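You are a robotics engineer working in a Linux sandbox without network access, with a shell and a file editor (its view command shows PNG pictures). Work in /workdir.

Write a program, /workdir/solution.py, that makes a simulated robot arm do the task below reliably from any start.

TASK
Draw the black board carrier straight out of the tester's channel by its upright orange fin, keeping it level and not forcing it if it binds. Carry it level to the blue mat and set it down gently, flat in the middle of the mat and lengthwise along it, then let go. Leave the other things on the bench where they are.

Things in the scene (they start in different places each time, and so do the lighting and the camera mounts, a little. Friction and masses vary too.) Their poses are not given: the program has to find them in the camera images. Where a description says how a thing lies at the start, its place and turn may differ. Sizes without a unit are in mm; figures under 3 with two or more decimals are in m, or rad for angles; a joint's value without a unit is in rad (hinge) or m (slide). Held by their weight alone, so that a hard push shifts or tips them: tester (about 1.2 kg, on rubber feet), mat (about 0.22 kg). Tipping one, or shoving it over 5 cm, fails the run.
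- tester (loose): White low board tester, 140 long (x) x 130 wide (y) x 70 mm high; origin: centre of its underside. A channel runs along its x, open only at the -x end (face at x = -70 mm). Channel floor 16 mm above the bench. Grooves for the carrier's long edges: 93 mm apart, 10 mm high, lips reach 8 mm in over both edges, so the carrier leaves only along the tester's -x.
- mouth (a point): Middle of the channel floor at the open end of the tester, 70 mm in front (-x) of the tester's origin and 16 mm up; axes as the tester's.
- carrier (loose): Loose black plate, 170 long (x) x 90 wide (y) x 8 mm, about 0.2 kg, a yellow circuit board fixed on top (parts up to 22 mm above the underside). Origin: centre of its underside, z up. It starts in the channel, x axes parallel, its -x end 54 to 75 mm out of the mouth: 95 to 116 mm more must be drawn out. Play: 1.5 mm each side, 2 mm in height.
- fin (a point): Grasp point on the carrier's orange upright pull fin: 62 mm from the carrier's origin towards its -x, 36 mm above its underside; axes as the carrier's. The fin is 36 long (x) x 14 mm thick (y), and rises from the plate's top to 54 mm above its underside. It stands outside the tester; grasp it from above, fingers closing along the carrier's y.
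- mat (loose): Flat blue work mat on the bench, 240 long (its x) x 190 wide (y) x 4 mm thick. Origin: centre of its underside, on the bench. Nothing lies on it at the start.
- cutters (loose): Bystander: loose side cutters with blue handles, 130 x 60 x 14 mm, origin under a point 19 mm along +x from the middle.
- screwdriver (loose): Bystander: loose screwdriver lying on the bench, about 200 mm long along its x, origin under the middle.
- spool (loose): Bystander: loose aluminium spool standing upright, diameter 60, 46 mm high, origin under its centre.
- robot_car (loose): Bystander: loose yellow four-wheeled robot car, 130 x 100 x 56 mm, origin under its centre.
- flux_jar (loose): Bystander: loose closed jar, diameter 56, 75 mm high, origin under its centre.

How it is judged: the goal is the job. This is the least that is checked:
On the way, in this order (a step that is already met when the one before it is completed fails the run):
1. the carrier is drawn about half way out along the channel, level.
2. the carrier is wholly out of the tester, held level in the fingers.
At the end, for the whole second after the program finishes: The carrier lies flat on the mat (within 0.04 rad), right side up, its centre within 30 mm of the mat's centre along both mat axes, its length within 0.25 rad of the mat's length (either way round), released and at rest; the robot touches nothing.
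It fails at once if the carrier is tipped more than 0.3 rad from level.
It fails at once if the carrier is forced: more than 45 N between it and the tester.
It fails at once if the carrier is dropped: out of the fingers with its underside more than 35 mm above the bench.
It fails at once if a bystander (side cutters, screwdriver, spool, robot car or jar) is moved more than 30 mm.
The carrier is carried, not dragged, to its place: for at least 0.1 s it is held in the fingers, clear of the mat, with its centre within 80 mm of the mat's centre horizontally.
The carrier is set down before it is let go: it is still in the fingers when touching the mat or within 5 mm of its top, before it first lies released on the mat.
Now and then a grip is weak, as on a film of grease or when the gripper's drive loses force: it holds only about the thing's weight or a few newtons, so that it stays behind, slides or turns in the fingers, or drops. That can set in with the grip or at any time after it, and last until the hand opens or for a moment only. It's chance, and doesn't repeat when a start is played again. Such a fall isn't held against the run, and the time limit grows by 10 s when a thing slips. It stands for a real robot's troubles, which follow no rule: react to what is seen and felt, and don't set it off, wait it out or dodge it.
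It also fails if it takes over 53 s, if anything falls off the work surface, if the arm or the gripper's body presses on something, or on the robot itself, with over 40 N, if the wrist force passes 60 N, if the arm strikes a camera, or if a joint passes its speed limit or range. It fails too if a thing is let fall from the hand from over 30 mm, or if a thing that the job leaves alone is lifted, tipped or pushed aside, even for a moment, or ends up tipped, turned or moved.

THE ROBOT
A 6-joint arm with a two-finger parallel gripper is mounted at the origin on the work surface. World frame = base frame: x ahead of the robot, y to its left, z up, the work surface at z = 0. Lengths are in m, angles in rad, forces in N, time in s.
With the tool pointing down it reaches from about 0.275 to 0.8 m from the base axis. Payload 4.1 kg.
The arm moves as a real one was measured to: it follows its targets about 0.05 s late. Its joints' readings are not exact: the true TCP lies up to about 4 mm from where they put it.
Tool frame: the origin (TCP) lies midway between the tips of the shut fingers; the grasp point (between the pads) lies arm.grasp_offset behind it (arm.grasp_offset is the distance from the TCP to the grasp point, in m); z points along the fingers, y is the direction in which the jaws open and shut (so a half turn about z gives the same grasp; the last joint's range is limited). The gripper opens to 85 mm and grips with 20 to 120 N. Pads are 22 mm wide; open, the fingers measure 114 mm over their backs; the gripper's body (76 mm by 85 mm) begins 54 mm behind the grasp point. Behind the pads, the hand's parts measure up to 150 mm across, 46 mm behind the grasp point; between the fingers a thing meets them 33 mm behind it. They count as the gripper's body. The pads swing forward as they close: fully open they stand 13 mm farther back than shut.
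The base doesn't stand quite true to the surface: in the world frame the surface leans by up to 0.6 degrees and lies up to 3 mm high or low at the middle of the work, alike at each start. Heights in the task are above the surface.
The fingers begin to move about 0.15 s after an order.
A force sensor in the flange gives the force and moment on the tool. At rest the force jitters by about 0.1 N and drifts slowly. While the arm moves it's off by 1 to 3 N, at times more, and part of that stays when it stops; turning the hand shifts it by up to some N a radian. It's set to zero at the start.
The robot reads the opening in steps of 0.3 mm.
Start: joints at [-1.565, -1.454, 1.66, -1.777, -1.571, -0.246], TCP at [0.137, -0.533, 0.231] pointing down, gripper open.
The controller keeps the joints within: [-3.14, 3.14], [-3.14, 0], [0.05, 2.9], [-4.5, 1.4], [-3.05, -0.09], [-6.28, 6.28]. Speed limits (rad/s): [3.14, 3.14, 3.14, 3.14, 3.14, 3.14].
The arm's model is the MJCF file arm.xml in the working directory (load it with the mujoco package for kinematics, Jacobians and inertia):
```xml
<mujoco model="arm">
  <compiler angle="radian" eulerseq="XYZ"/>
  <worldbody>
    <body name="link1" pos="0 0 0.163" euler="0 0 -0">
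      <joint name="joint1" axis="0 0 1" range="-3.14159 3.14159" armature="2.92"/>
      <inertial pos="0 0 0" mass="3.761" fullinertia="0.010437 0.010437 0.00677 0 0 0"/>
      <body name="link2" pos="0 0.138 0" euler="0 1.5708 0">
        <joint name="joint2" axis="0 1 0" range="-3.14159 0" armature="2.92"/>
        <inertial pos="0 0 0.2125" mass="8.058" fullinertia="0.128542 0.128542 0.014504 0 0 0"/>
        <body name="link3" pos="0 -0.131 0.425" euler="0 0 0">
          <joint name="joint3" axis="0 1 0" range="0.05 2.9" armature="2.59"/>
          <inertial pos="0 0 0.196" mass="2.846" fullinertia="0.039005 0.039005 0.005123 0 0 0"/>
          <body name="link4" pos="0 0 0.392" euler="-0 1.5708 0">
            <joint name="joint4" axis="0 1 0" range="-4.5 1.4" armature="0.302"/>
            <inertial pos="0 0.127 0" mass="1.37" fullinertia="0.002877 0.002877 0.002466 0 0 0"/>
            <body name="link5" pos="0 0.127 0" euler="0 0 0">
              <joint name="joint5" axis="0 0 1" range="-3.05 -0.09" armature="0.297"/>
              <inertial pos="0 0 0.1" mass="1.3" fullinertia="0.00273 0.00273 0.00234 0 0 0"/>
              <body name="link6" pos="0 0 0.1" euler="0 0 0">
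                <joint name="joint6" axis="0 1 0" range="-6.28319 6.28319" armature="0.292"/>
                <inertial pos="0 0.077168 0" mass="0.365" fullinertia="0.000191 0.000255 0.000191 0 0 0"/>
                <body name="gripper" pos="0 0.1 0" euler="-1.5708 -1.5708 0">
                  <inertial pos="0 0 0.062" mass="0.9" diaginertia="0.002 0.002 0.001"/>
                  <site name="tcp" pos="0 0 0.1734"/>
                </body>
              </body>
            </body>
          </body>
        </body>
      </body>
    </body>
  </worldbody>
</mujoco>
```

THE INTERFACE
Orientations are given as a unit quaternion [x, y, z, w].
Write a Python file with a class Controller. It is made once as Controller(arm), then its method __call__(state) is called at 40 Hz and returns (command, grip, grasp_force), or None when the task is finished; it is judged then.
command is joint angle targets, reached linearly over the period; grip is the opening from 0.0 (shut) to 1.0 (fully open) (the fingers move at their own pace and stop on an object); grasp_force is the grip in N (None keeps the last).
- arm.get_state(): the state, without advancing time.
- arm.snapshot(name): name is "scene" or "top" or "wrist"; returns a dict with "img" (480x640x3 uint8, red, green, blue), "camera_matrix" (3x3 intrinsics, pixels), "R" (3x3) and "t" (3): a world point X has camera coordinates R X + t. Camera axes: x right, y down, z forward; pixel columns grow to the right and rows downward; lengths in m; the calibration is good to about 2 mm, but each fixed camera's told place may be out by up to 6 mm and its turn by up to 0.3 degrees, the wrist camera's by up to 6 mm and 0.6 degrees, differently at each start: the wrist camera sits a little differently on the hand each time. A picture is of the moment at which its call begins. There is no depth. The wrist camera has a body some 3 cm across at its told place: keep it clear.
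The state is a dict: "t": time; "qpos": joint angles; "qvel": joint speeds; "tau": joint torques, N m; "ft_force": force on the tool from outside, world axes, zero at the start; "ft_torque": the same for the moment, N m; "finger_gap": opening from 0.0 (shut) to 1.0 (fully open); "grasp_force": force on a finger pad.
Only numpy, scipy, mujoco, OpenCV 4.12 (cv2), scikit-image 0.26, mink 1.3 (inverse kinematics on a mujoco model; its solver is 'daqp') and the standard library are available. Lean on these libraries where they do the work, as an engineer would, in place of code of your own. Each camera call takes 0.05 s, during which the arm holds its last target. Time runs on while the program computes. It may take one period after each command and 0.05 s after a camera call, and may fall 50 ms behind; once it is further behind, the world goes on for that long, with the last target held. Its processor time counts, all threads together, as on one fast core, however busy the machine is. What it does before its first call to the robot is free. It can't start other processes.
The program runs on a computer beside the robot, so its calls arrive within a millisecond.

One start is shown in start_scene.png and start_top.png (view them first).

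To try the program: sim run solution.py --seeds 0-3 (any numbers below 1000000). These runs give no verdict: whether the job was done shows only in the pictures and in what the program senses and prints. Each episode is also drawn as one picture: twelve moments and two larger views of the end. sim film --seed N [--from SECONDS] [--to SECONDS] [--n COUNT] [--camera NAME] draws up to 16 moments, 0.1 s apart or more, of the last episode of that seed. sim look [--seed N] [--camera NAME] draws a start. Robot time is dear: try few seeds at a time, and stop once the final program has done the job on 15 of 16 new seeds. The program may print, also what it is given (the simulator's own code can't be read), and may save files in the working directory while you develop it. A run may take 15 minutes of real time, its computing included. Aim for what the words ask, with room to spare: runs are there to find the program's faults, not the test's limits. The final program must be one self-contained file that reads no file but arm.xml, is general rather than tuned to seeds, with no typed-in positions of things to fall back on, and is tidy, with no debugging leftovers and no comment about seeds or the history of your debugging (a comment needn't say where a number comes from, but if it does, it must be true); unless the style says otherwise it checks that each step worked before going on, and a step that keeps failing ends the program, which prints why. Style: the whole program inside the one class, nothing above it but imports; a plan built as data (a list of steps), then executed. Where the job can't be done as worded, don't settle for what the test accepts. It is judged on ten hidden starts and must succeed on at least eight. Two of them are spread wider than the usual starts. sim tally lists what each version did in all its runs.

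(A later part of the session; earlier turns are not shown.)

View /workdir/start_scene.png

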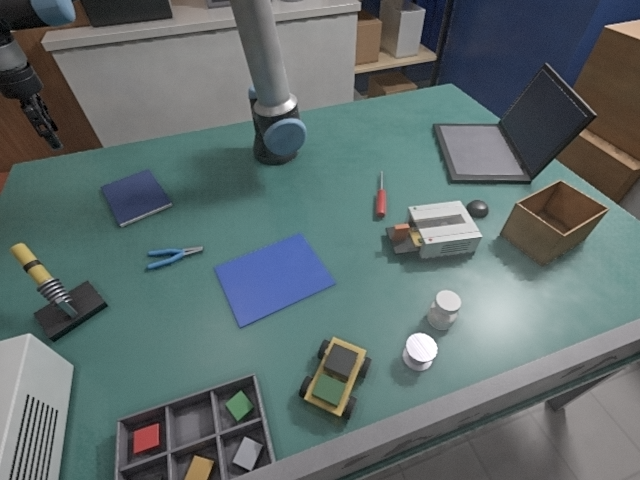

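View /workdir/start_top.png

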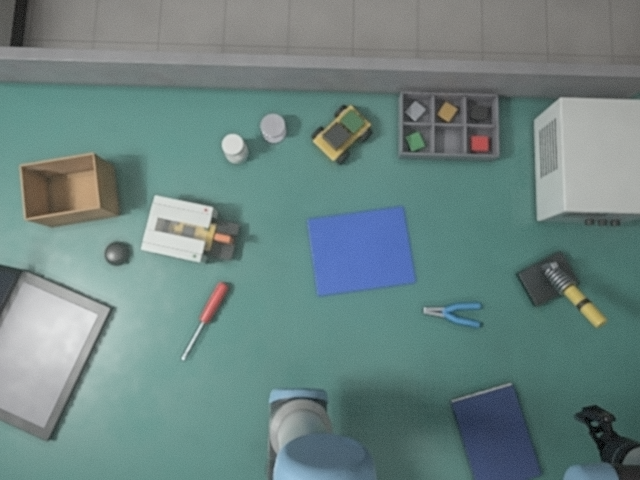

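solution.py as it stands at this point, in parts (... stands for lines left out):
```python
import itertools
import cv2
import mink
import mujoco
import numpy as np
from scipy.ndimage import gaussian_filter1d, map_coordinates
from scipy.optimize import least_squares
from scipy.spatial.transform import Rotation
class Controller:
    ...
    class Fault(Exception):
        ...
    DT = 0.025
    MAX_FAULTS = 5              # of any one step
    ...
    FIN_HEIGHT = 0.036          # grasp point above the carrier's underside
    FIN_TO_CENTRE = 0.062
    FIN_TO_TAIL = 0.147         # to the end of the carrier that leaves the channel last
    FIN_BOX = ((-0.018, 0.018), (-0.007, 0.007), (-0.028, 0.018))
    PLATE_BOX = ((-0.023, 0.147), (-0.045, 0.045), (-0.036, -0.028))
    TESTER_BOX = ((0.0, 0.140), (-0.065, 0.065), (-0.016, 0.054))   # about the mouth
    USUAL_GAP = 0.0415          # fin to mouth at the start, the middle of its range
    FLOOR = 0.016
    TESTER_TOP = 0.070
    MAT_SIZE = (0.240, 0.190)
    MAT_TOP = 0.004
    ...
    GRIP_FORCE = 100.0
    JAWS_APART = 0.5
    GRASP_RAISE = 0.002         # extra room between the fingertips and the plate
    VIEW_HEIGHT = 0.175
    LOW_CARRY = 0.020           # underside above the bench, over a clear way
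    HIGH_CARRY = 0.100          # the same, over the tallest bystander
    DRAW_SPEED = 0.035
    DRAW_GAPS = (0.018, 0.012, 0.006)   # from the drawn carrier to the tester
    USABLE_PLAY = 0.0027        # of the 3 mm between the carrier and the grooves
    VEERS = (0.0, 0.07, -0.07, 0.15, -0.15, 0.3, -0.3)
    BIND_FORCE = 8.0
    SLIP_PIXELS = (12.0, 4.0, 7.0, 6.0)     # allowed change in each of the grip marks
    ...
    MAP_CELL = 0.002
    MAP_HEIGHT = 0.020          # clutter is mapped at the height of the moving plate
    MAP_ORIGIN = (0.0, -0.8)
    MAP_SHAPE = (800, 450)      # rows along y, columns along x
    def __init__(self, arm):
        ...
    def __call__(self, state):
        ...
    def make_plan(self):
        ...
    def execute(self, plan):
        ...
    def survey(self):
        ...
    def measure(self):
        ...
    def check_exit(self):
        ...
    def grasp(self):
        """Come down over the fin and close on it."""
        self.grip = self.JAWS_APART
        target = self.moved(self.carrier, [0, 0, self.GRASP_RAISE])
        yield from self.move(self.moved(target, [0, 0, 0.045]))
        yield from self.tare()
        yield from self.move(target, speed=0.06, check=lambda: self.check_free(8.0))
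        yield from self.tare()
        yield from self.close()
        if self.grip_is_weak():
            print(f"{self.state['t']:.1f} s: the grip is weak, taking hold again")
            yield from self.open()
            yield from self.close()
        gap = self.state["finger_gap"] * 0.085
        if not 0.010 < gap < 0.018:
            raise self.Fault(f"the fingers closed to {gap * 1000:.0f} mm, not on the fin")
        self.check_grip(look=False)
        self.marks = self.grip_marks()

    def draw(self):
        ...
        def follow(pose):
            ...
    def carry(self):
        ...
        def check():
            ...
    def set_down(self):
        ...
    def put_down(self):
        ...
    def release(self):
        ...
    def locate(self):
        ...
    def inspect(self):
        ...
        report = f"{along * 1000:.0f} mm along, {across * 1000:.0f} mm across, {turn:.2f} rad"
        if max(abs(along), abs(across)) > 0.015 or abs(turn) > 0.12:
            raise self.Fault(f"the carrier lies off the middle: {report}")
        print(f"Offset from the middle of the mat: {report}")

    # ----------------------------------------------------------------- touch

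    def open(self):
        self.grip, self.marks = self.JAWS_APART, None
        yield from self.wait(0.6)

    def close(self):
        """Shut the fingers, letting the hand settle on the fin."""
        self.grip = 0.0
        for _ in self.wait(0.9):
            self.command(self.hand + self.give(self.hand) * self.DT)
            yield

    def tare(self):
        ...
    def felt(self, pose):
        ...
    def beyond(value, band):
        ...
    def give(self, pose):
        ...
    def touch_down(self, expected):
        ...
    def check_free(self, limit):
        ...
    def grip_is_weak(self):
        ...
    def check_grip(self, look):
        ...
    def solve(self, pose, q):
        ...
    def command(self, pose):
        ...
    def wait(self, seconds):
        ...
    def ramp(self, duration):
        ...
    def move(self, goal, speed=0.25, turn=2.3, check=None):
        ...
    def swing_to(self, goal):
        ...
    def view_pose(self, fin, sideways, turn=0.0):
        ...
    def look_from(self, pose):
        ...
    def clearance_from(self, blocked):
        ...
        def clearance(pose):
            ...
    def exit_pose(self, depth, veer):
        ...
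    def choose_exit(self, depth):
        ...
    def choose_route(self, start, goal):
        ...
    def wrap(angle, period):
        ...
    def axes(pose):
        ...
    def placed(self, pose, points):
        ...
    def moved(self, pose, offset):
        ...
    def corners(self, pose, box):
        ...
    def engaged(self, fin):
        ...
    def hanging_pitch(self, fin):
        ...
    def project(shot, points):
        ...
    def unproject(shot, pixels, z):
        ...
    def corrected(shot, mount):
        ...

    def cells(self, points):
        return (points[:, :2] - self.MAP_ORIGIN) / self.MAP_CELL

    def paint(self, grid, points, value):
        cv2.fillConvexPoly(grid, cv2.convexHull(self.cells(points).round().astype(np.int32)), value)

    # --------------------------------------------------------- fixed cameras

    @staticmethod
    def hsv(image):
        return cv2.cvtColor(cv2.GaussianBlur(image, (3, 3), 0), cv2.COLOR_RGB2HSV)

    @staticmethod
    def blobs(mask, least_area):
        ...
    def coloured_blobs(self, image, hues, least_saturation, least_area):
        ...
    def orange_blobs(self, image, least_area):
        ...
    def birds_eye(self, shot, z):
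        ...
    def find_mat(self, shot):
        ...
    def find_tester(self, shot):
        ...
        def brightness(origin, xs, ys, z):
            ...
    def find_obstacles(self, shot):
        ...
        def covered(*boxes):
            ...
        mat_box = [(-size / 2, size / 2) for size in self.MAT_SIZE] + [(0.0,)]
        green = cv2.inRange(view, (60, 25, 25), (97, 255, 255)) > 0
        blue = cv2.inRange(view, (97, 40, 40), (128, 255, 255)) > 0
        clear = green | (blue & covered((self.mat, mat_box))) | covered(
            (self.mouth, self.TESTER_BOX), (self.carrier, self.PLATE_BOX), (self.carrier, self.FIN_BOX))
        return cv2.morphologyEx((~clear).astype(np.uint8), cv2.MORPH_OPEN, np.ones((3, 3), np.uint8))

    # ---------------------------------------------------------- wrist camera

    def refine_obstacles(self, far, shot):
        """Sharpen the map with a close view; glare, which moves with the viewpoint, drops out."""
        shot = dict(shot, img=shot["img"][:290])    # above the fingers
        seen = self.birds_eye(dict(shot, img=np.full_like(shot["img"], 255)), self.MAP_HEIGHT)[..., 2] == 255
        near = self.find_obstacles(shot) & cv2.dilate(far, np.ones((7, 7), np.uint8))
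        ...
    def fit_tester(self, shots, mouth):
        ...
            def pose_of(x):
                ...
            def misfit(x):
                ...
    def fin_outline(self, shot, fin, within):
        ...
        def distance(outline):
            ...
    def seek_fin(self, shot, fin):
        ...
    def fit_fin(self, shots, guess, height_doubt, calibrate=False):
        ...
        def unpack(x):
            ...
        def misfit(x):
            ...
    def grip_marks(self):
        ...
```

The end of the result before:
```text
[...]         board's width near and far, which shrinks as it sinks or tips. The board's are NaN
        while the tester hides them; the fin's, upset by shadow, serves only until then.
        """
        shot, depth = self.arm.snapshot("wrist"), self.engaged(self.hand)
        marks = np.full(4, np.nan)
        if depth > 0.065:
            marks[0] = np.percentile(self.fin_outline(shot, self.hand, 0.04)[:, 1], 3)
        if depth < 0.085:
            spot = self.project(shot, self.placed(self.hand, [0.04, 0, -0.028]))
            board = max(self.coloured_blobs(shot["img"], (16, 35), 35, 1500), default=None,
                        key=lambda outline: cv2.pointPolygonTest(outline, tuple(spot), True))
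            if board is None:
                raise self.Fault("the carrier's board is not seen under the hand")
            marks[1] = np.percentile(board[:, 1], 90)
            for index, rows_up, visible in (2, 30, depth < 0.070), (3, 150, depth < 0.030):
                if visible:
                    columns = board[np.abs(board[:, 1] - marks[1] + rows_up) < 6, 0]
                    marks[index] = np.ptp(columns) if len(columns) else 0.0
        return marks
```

```bash
cd /workdir; sed -i 's/self\.open()/self.open_fingers()/; s/self\.close()/self.close_fingers()/; s/def open(self)/def open_fingers(self)/; s/def close(self)/def close_fingers(self)/; s/# --------------------------------------------------------- fixed cameras/# ------------------------------------------------------ vision, from afar/; s/# ---------------------------------------------------------- wrist camera/# ------------------------------------------------------- vision, close up/' solution.py; sed -n 292,400p solution.py; sim run solution.py --seeds 2000-2005
```

```text
        report = f"{along * 1000:.0f} mm along, {across * 1000:.0f} mm across, {turn:.2f} rad"
        if max(abs(along), abs(across)) > 0.015 or abs(turn) > 0.12:
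            raise self.Fault(f"the carrier lies off the middle: {report}")
        print(f"Offset from the middle of the mat: {report}")

    # ----------------------------------------------------------------- touch

    def open_fingers(self):
        self.grip, self.marks = self.JAWS_APART, None
        yield from self.wait(0.6)

    def close_fingers(self):
        """Shut the fingers, letting the hand settle on the fin."""
        self.grip = 0.0
        for _ in self.wait(0.9):
            self.command(self.hand + self.give(self.hand) * self.DT)
            yield

    def tare(self):
        yield from self.wait(0.15)
        readings = []
        for _ in range(6):
            readings.append(np.r_[self.state["ft_force"], self.state["ft_torque"]])
            yield
        self.wrench_zero = np.mean(readings, axis=0)

    def felt(self, pose):
        """Force and moment since the last tare, in the axes of pose."""
        wrench = self.wrench - self.wrench_zero
        return wrench[:3] @ self.axes(pose), wrench[3:] @ self.axes(pose)

    @staticmethod
    def beyond(value, band):
        return value - np.clip(value, -band, band)

    def give(self, pose):
        """Rate of change of the pose that yields to side force, vertical force and twist."""
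        force, moment = self.felt(pose)
        slide = 0.0006 * np.array([0.0, self.beyond(force[1], 2.0), self.beyond(force[2] + 1.0, 2.5)])
        twist = 0.05 * self.beyond(moment[2], 0.05)
        return np.r_[self.axes(pose) @ np.clip(slide, -0.006, 0.006), np.clip(twist, -0.03, 0.03), 0.0]

    def touch_down(self, expected):
        """Descend, slowly near the expected height; True once the carrier is borne.

        If one end lands first, the hand pitches with it until the carrier lies flat.
        """
        yield from self.tare()
        speed = 0.0
        while self.hand[2] > expected - 0.017:
            force, moment = self.felt(self.hand)
            if force[2] > 4.5:
                yield from self.wait(0.1)
                force, moment = self.felt(self.hand)
                if force[2] > 4.0 and (abs(moment[1]) < 0.09 * force[2] or abs(self.hand[4]) > 0.2):
                    return True
            room = max(self.hand[2] - expected - 0.005, 0.0)
            speed = min(speed + 0.15 * self.DT, 0.07, 0.005 + 2.5 * room) if force[2] < 6.0 else 0.0
            pitch = np.clip(0.3 * self.beyond(moment[1], 0.25), -0.08, 0.08)
            self.command(self.hand + np.array([0, 0, -speed, 0, pitch]) * self.DT)
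            yield
        return False

    def check_free(self, limit):
        force = np.linalg.norm(self.felt(self.hand)[0])
        if force > limit:
            raise self.Fault(f"something is in the way ({force:.0f} N)")

    def grip_is_weak(self):
        return self.state["grasp_force"] < 0.3 * self.GRIP_FORCE

    def check_grip(self, look):
        if self.state["finger_gap"] < 0.1:
            raise self.Fault("the fin has left the fingers")
        if self.grip_is_weak():
            raise self.Fault("the grip has lost its force")
        if look:
            marks = self.grip_marks()
            if np.any(np.abs(marks - self.marks) > self.SLIP_PIXELS):
                raise self.Fault("the carrier has slipped in the fingers")
            self.marks = np.where(np.isnan(self.marks), marks, self.marks)

    # ---------------------------------------------------------------- motion

    def solve(self, pose, q):
        """Joint angles near q that put the grasp point at pose."""
        tool = self.axes(pose) @ np.diag([1.0, -1.0, -1.0])
        tcp = pose[:3] + self.arm.grasp_offset * tool[:, 2]
        self.ik_task.set_target(mink.SE3.from_rotation_and_translation(mink.SO3.from_matrix(tool), tcp))
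        self.ik.update(q)
        for _ in range(60):
            step = mink.solve_ik(self.ik, [self.ik_task], 1.0, "daqp", damping=1e-5)
            size = np.abs(step).max()
            self.ik.integrate_inplace(step / max(1.0, size / 0.3), 1.0)
            if size < 1e-3:
                break
        if np.abs(self.ik_task.compute_error(self.ik)).max() > 0.001:
            raise self.Fault("the pose is out of reach")
        return self.ik.q.copy()

    def command(self, pose):
        self.q = self.solve(pose, self.q)
        self.hand = pose

    def wait(self, seconds):
        for _ in range(round(seconds / self.DT)):
            yield

    def ramp(self, duration):
seed 2000: ran (27.8 s)
  peaks (forces smoothed over 0.04 s; joint_speed as a share of its limit): {'wrist_N': 5.2, 'joint_speed': 0.71}
  printed:
    Offset from the middle of the mat: 1 mm along, -2 mm across, -0.03 rad
    26.4 s: done, the carrier lies on the mat
seed 2001: ran (26.1 s)
  peaks (forces smoothed over 0.04 s; joint_speed as a share of its limit): {'wrist_N': 5.76, 'joint_speed': 0.72}
  printed:
    Offset from the middle of the mat: 0 mm along, 0 mm across, 0.01 rad
    24.8 s: done, the carrier lies on the mat
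seed 2002: ran (26.27 s)
  peaks (forces smoothed over 0.04 s; joint_speed as a share of its limit): {'wrist_N': 5.67, 'joint_speed': 0.7}
  printed:
    Offset from the middle of the mat: -0 mm along, -0 mm across, 0.00 rad
    24.9 s: done, the carrier lies on the mat
seed 2003: ran (26.65 s)
  peaks (forces smoothed over 0.04 s; joint_speed as a share of its limit): {'wrist_N': 5.83, 'joint_speed': 0.71}
  printed:
    Offset from the middle of the mat: 1 mm along, -0 mm across, -0.00 rad
    25.3 s: done, the carrier lies on the mat
seed 2004: ran (25.62 s)
  peaks (forces smoothed over 0.04 s; joint_speed as a share of its limit): {'wrist_N': 4.37, 'joint_speed': 0.72}
  printed:
    Offset from the middle of the mat: 0 mm along, 1 mm across, 0.01 rad
    24.3 s: done, the carrier lies on the mat
seed 2005: ran (24.97 s)
  peaks (forces smoothed over 0.04 s; joint_speed as a share of its limit): {'wrist_N': 6.18, 'joint_speed': 0.72}
  printed:
    Offset from the middle of the mat: 0 mm along, 0 mm across, 0.00 rad
    23.6 s: done, the carrier lies on the mat
seed 2000 drawn, picture: /workdir/pics/film_23_2000.png
seed 2001 drawn, picture: /workdir/pics/film_23_2001.png
seed 2002 drawn, picture: /workdir/pics/film_23_2002.png
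seed 2003 drawn, picture: /workdir/pics/film_23_2003.png
seed 2004 drawn, picture: /workdir/pics/film_23_2004.png
seed 2005 drawn, picture: /workdir/pics/film_23_2005.png
6 run
```

```bash
cd /workdir; sim run solution.py --seeds 2006-2010 | grep -v drawn; sim run solution.py --seeds 2011-2015 | grep -v drawn
python - <<'E'
import cv2,glob,numpy as np
for n,r in enumerate([range(2000,2008),range(2008,2016)]):
    R=[]
    for s in r:
        im=cv2.imread(glob.glob(f'pics/film_*_{s}.png')[0])
        a=cv2.resize(im[0:225,0:300],(400,300));b=cv2.resize(im[450:675,900:1200],(400,300));w=cv2.resize(im[675:,:600],(400,300))
        row=np.hstack([a[:,50:],b[:,50:],w[:,60:340]]);cv2.putText(row,str(s),(5,290),0,.7,(0,255,255),2);R.append(row)
    cv2.imwrite(f'e{n}.png',np.vstack([np.hstack(R[i:i+2]) for i in range(0,8,2)]))
E
```

View /workdir/e0.png

View /workdir/e1.png

```text
seed 2006: ran (24.1 s)
  peaks (forces smoothed over 0.04 s; joint_speed as a share of its limit): {'wrist_N': 6.49, 'joint_speed': 0.71}
  printed:
    Offset from the middle of the mat: 0 mm along, 0 mm across, 0.01 rad
    22.8 s: done, the carrier lies on the mat
seed 2007: ran (26.35 s)
  peaks (forces smoothed over 0.04 s; joint_speed as a share of its limit): {'wrist_N': 5.26, 'joint_speed': 0.71}
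  printed:
    Offset from the middle of the mat: 1 mm along, -0 mm across, -0.00 rad
    25.0 s: done, the carrier lies on the mat
seed 2008: ran (27.05 s)
  peaks (forces smoothed over 0.04 s; joint_speed as a share of its limit): {'wrist_N': 4.43, 'joint_speed': 0.7}
  printed:
    Offset from the middle of the mat: 0 mm along, 0 mm across, 0.01 rad
    25.7 s: done, the carrier lies on the mat
seed 2009: ran (27.27 s)
  peaks (forces smoothed over 0.04 s; joint_speed as a share of its limit): {'wrist_N': 4.81, 'joint_speed': 0.71}
  printed:
    Offset from the middle of the mat: -0 mm along, -0 mm across, -0.00 rad
    25.9 s: done, the carrier lies on the mat
seed 2010: ran (23.52 s)
  peaks (forces smoothed over 0.04 s; joint_speed as a share of its limit): {'wrist_N': 6.67, 'joint_speed': 0.71}
  printed:
    Offset from the middle of the mat: 2 mm along, -1 mm across, -0.00 rad
    22.2 s: done, the carrier lies on the mat
5 run
seed 2011: ran (25.15 s)
  peaks (forces smoothed over 0.04 s; joint_speed as a share of its limit): {'wrist_N': 5.9, 'joint_speed': 0.71}
  printed:
    Offset from the middle of the mat: 1 mm along, -1 mm across, -0.02 rad
    23.8 s: done, the carrier lies on the mat
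seed 2012: ran (24.67 s)
  peaks (forces smoothed over 0.04 s; joint_speed as a share of its limit): {'wrist_N': 5.69, 'joint_speed': 0.71}
  printed:
    Offset from the middle of the mat: 1 mm along, -1 mm across, -0.01 rad
    23.3 s: done, the carrier lies on the mat
seed 2013: ran (26.7 s)
  peaks (forces smoothed over 0.04 s; joint_speed as a share of its limit): {'wrist_N': 3.95, 'joint_speed': 0.72}
  printed:
    Offset from the middle of the mat: 1 mm along, 1 mm across, 0.01 rad
    25.4 s: done, the carrier lies on the mat
seed 2014: ran (23.77 s)
  peaks (forces smoothed over 0.04 s; joint_speed as a share of its limit): {'wrist_N': 5.86, 'joint_speed': 0.71}
  printed:
    Offset from the middle of the mat: 1 mm along, -1 mm across, -0.01 rad
    22.4 s: done, the carrier lies on the mat
seed 2015: ran (23.67 s)
  peaks (forces smoothed over 0.04 s; joint_speed as a share of its limit): {'wrist_N': 4.92, 'joint_speed': 0.72}
  printed:
    Offset from the middle of the mat: 1 mm along, -0 mm across, -0.00 rad
    22.3 s: done, the carrier lies on the mat
5 run
```

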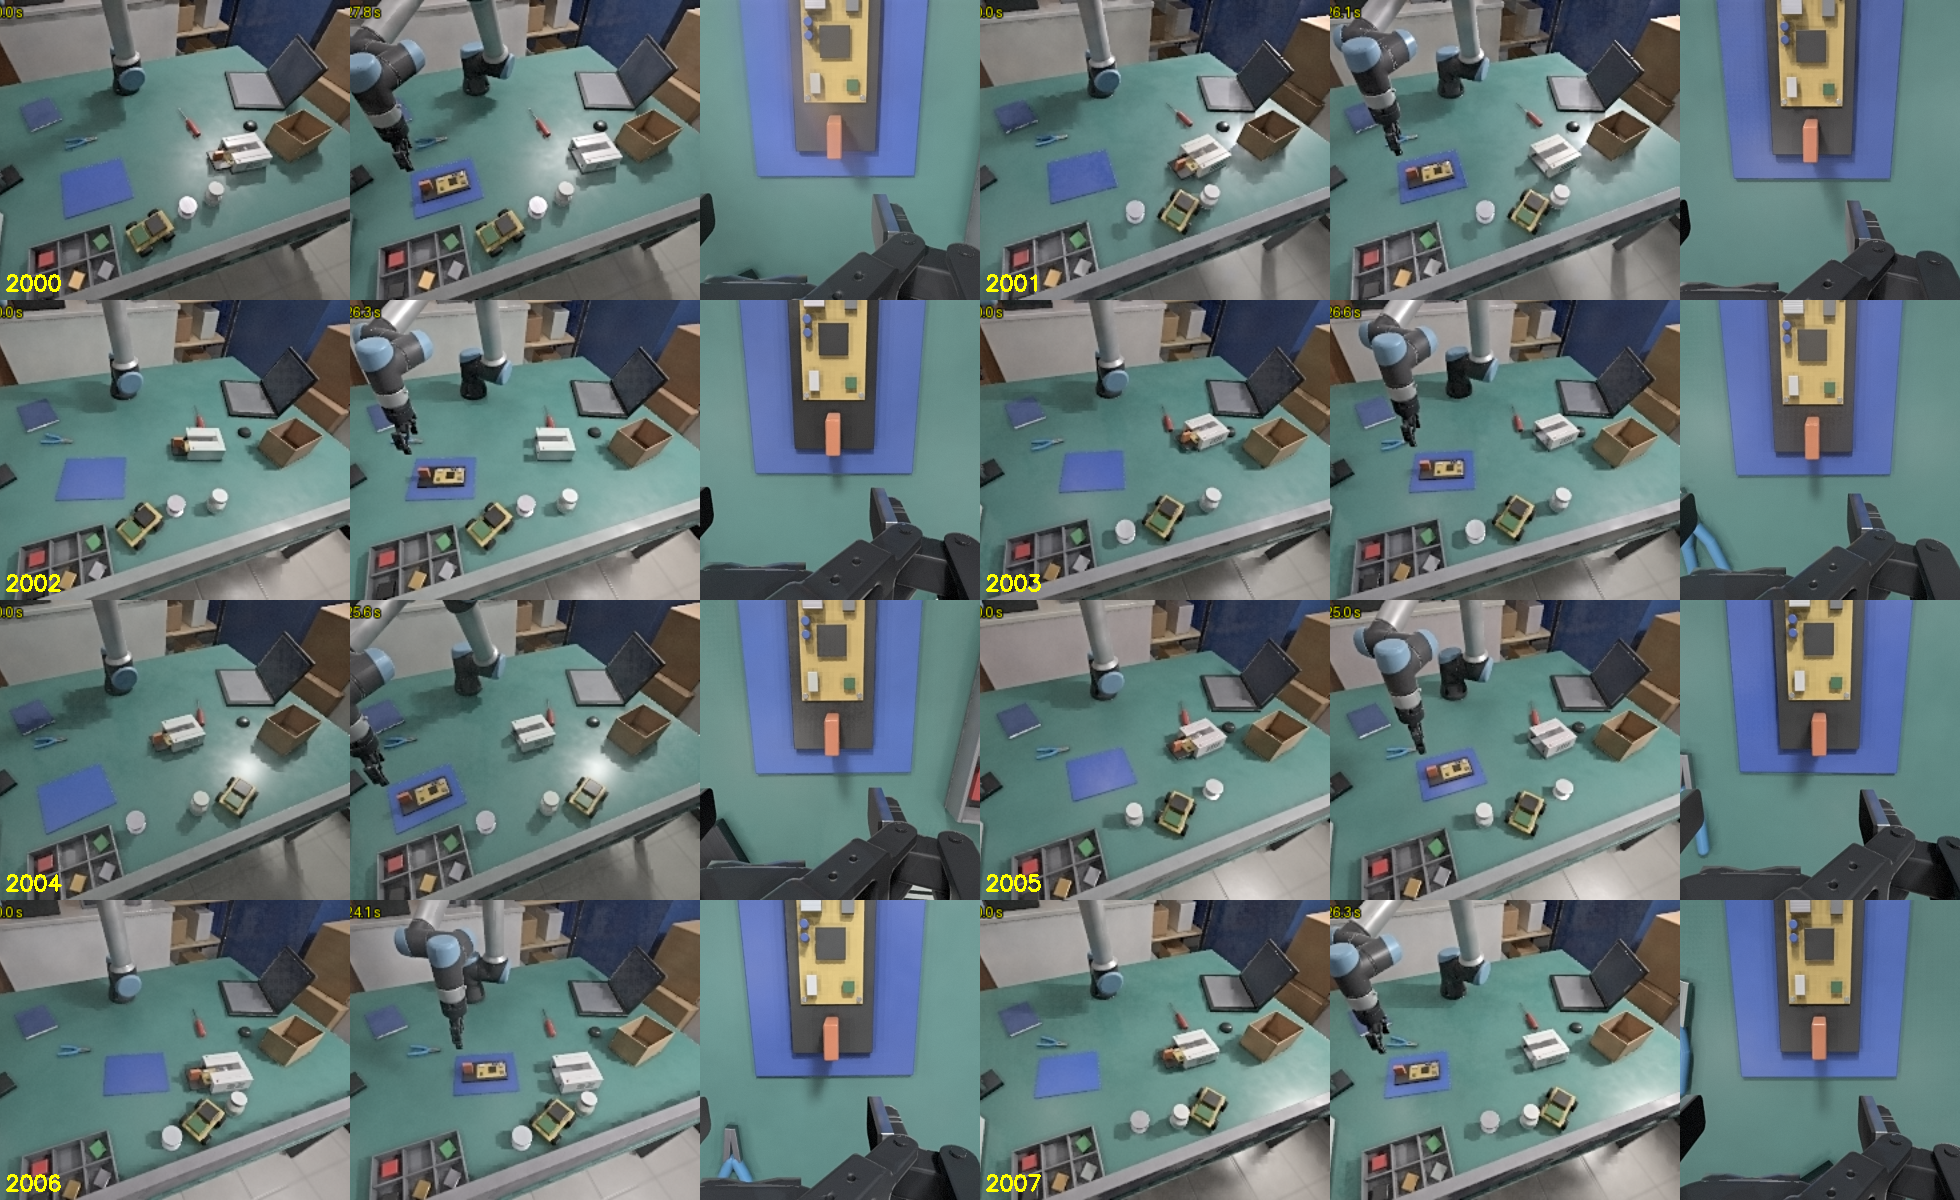

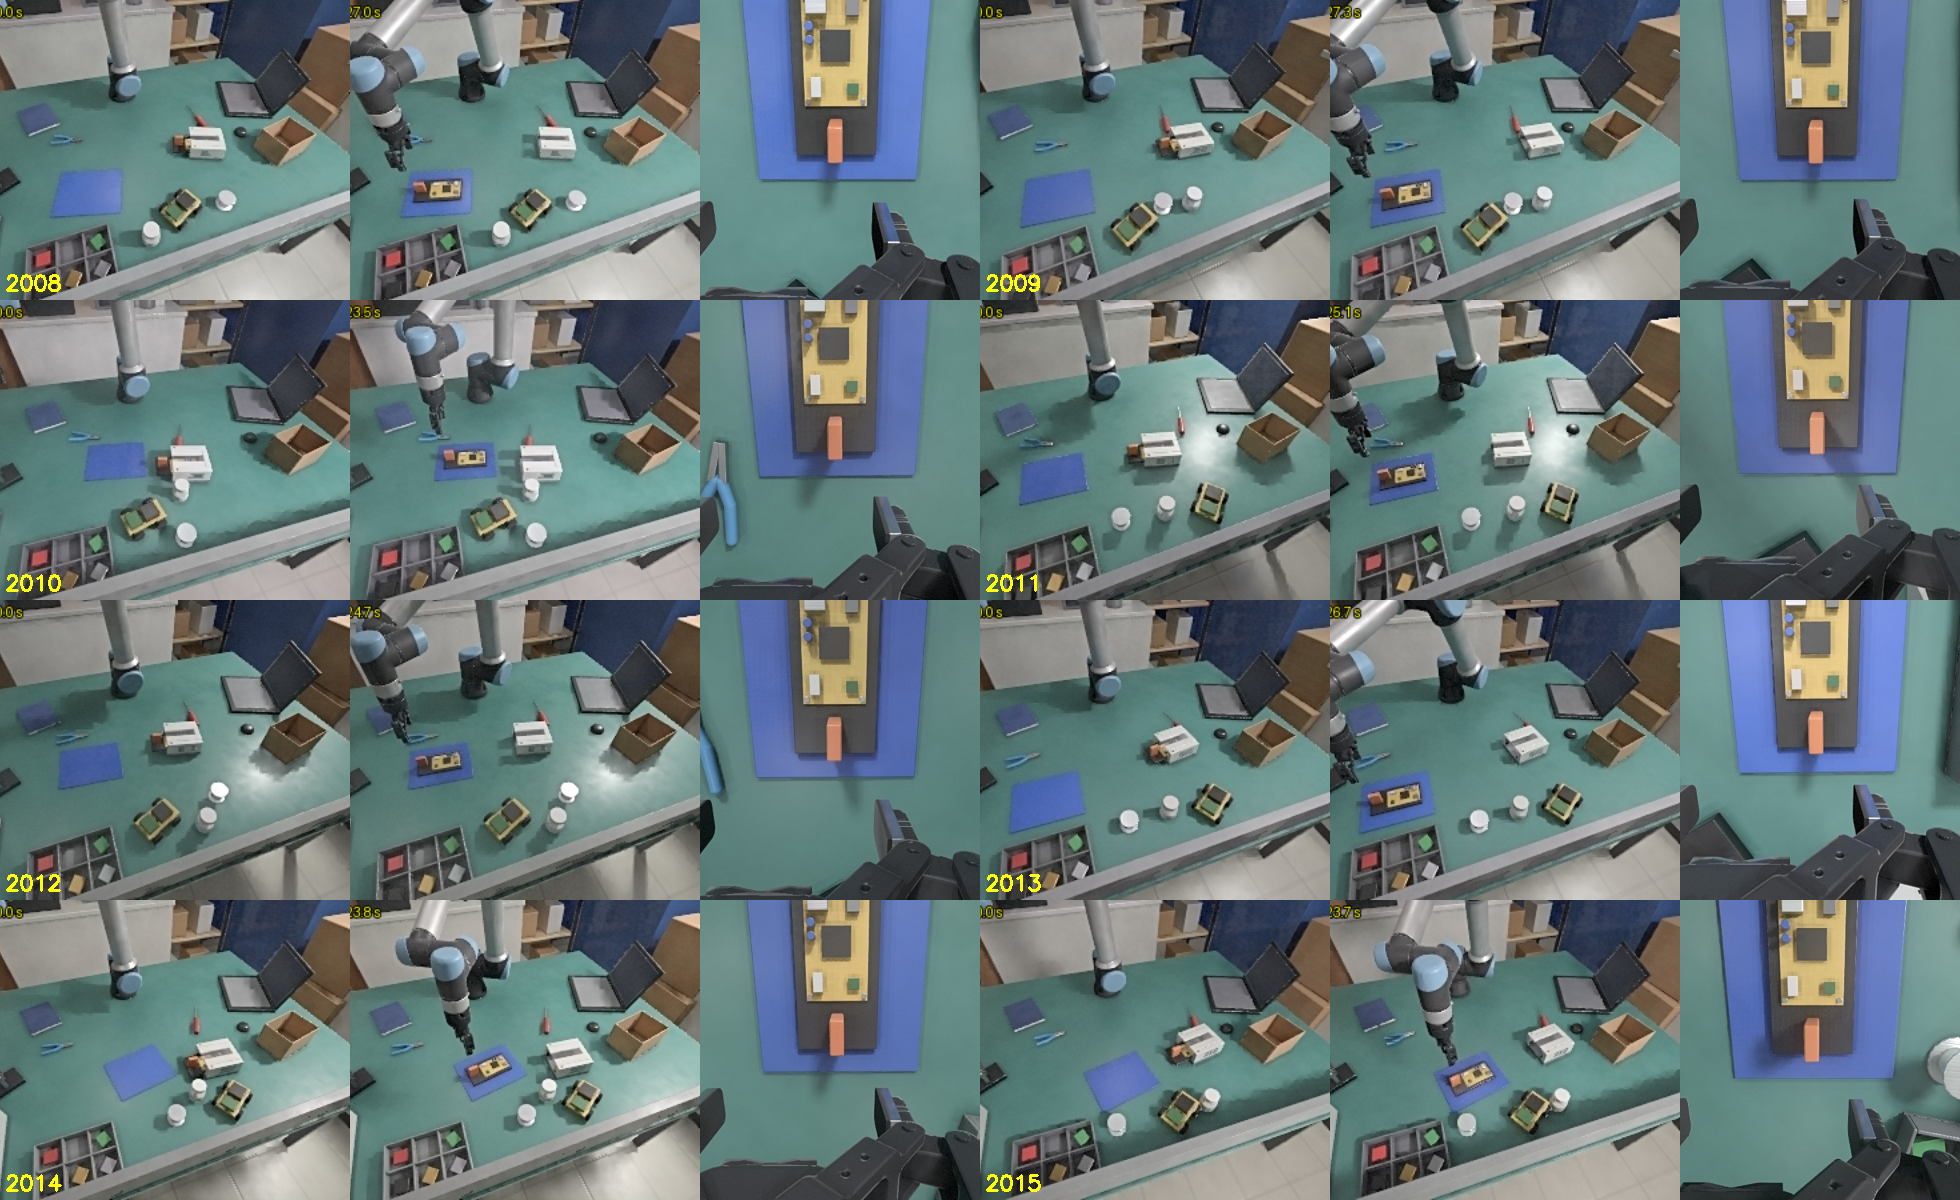

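```bash
cd /workdir; sim tally | cut -c1-220; rm -rf d old looks probe.py off.py off2.py tail.py inject.py dev.py dev2.py plot.py shots.py vis.py marks.py m.png m2.png m3.png e0.png e1.png __pycache__; ls; grep -ni "seed\|debug" solution.py
```

```text
version 1, probe.py: 1 runs, on seeds 0; peak wrist force 0 N, highest fall 0 mm, largest shift of a thing to be left alone 0 mm
version 2, probe.py: 3 runs, on seeds 6,8,11; peak wrist force 1 N, highest fall 0 mm, largest shift of a thing to be left alone 0 mm
version 3, dev.py: 2 runs, on seeds 0,5; peak wrist force 8 N, highest fall 0 mm, largest shift of a thing to be left alone 0 mm
version 4, dev.py: 4 runs, on seeds 109,112,123,139; peak wrist force 6 N, highest fall 3 mm, largest shift of a thing to be left alone 12 mm
version 5, dev.py: 2 runs, on seeds 109,123; peak wrist force 5 N, highest fall 0 mm, largest shift of a thing to be left alone 0 mm
version 6, dev.py: 1 runs, on seeds 123; peak wrist force 6 N, highest fall 0 mm, largest shift of a thing to be left alone 0 mm
version 7, dev2.py: 3 runs, on seeds 1,4,8; peak wrist force 5 N, highest fall 1 mm, largest shift of a thing to be left alone 0 mm
version 8, dev2.py: 1 runs, on seeds 1; peak wrist force 11 N, highest fall 10 mm, largest shift of a thing to be left alone 0 mm
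version 9, solution.py as it stands: 16 runs, on seeds 2000-2015; peak wrist force 7 N, highest fall 0 mm, largest shift of a thing to be left alone 0 mm
arm.xml
pics
solution.py
start_scene.png
start_top.png
419:        start, seed = self.q, self.q.copy()
420:        seed[0] = np.arctan2(goal[1], goal[0]) - 0.25
421:        seed[5] = seed[0] - goal[3]     # with the hand pointing down, yaw = joint 1 - joint 6
422:        end = self.solve(goal, seed)
```

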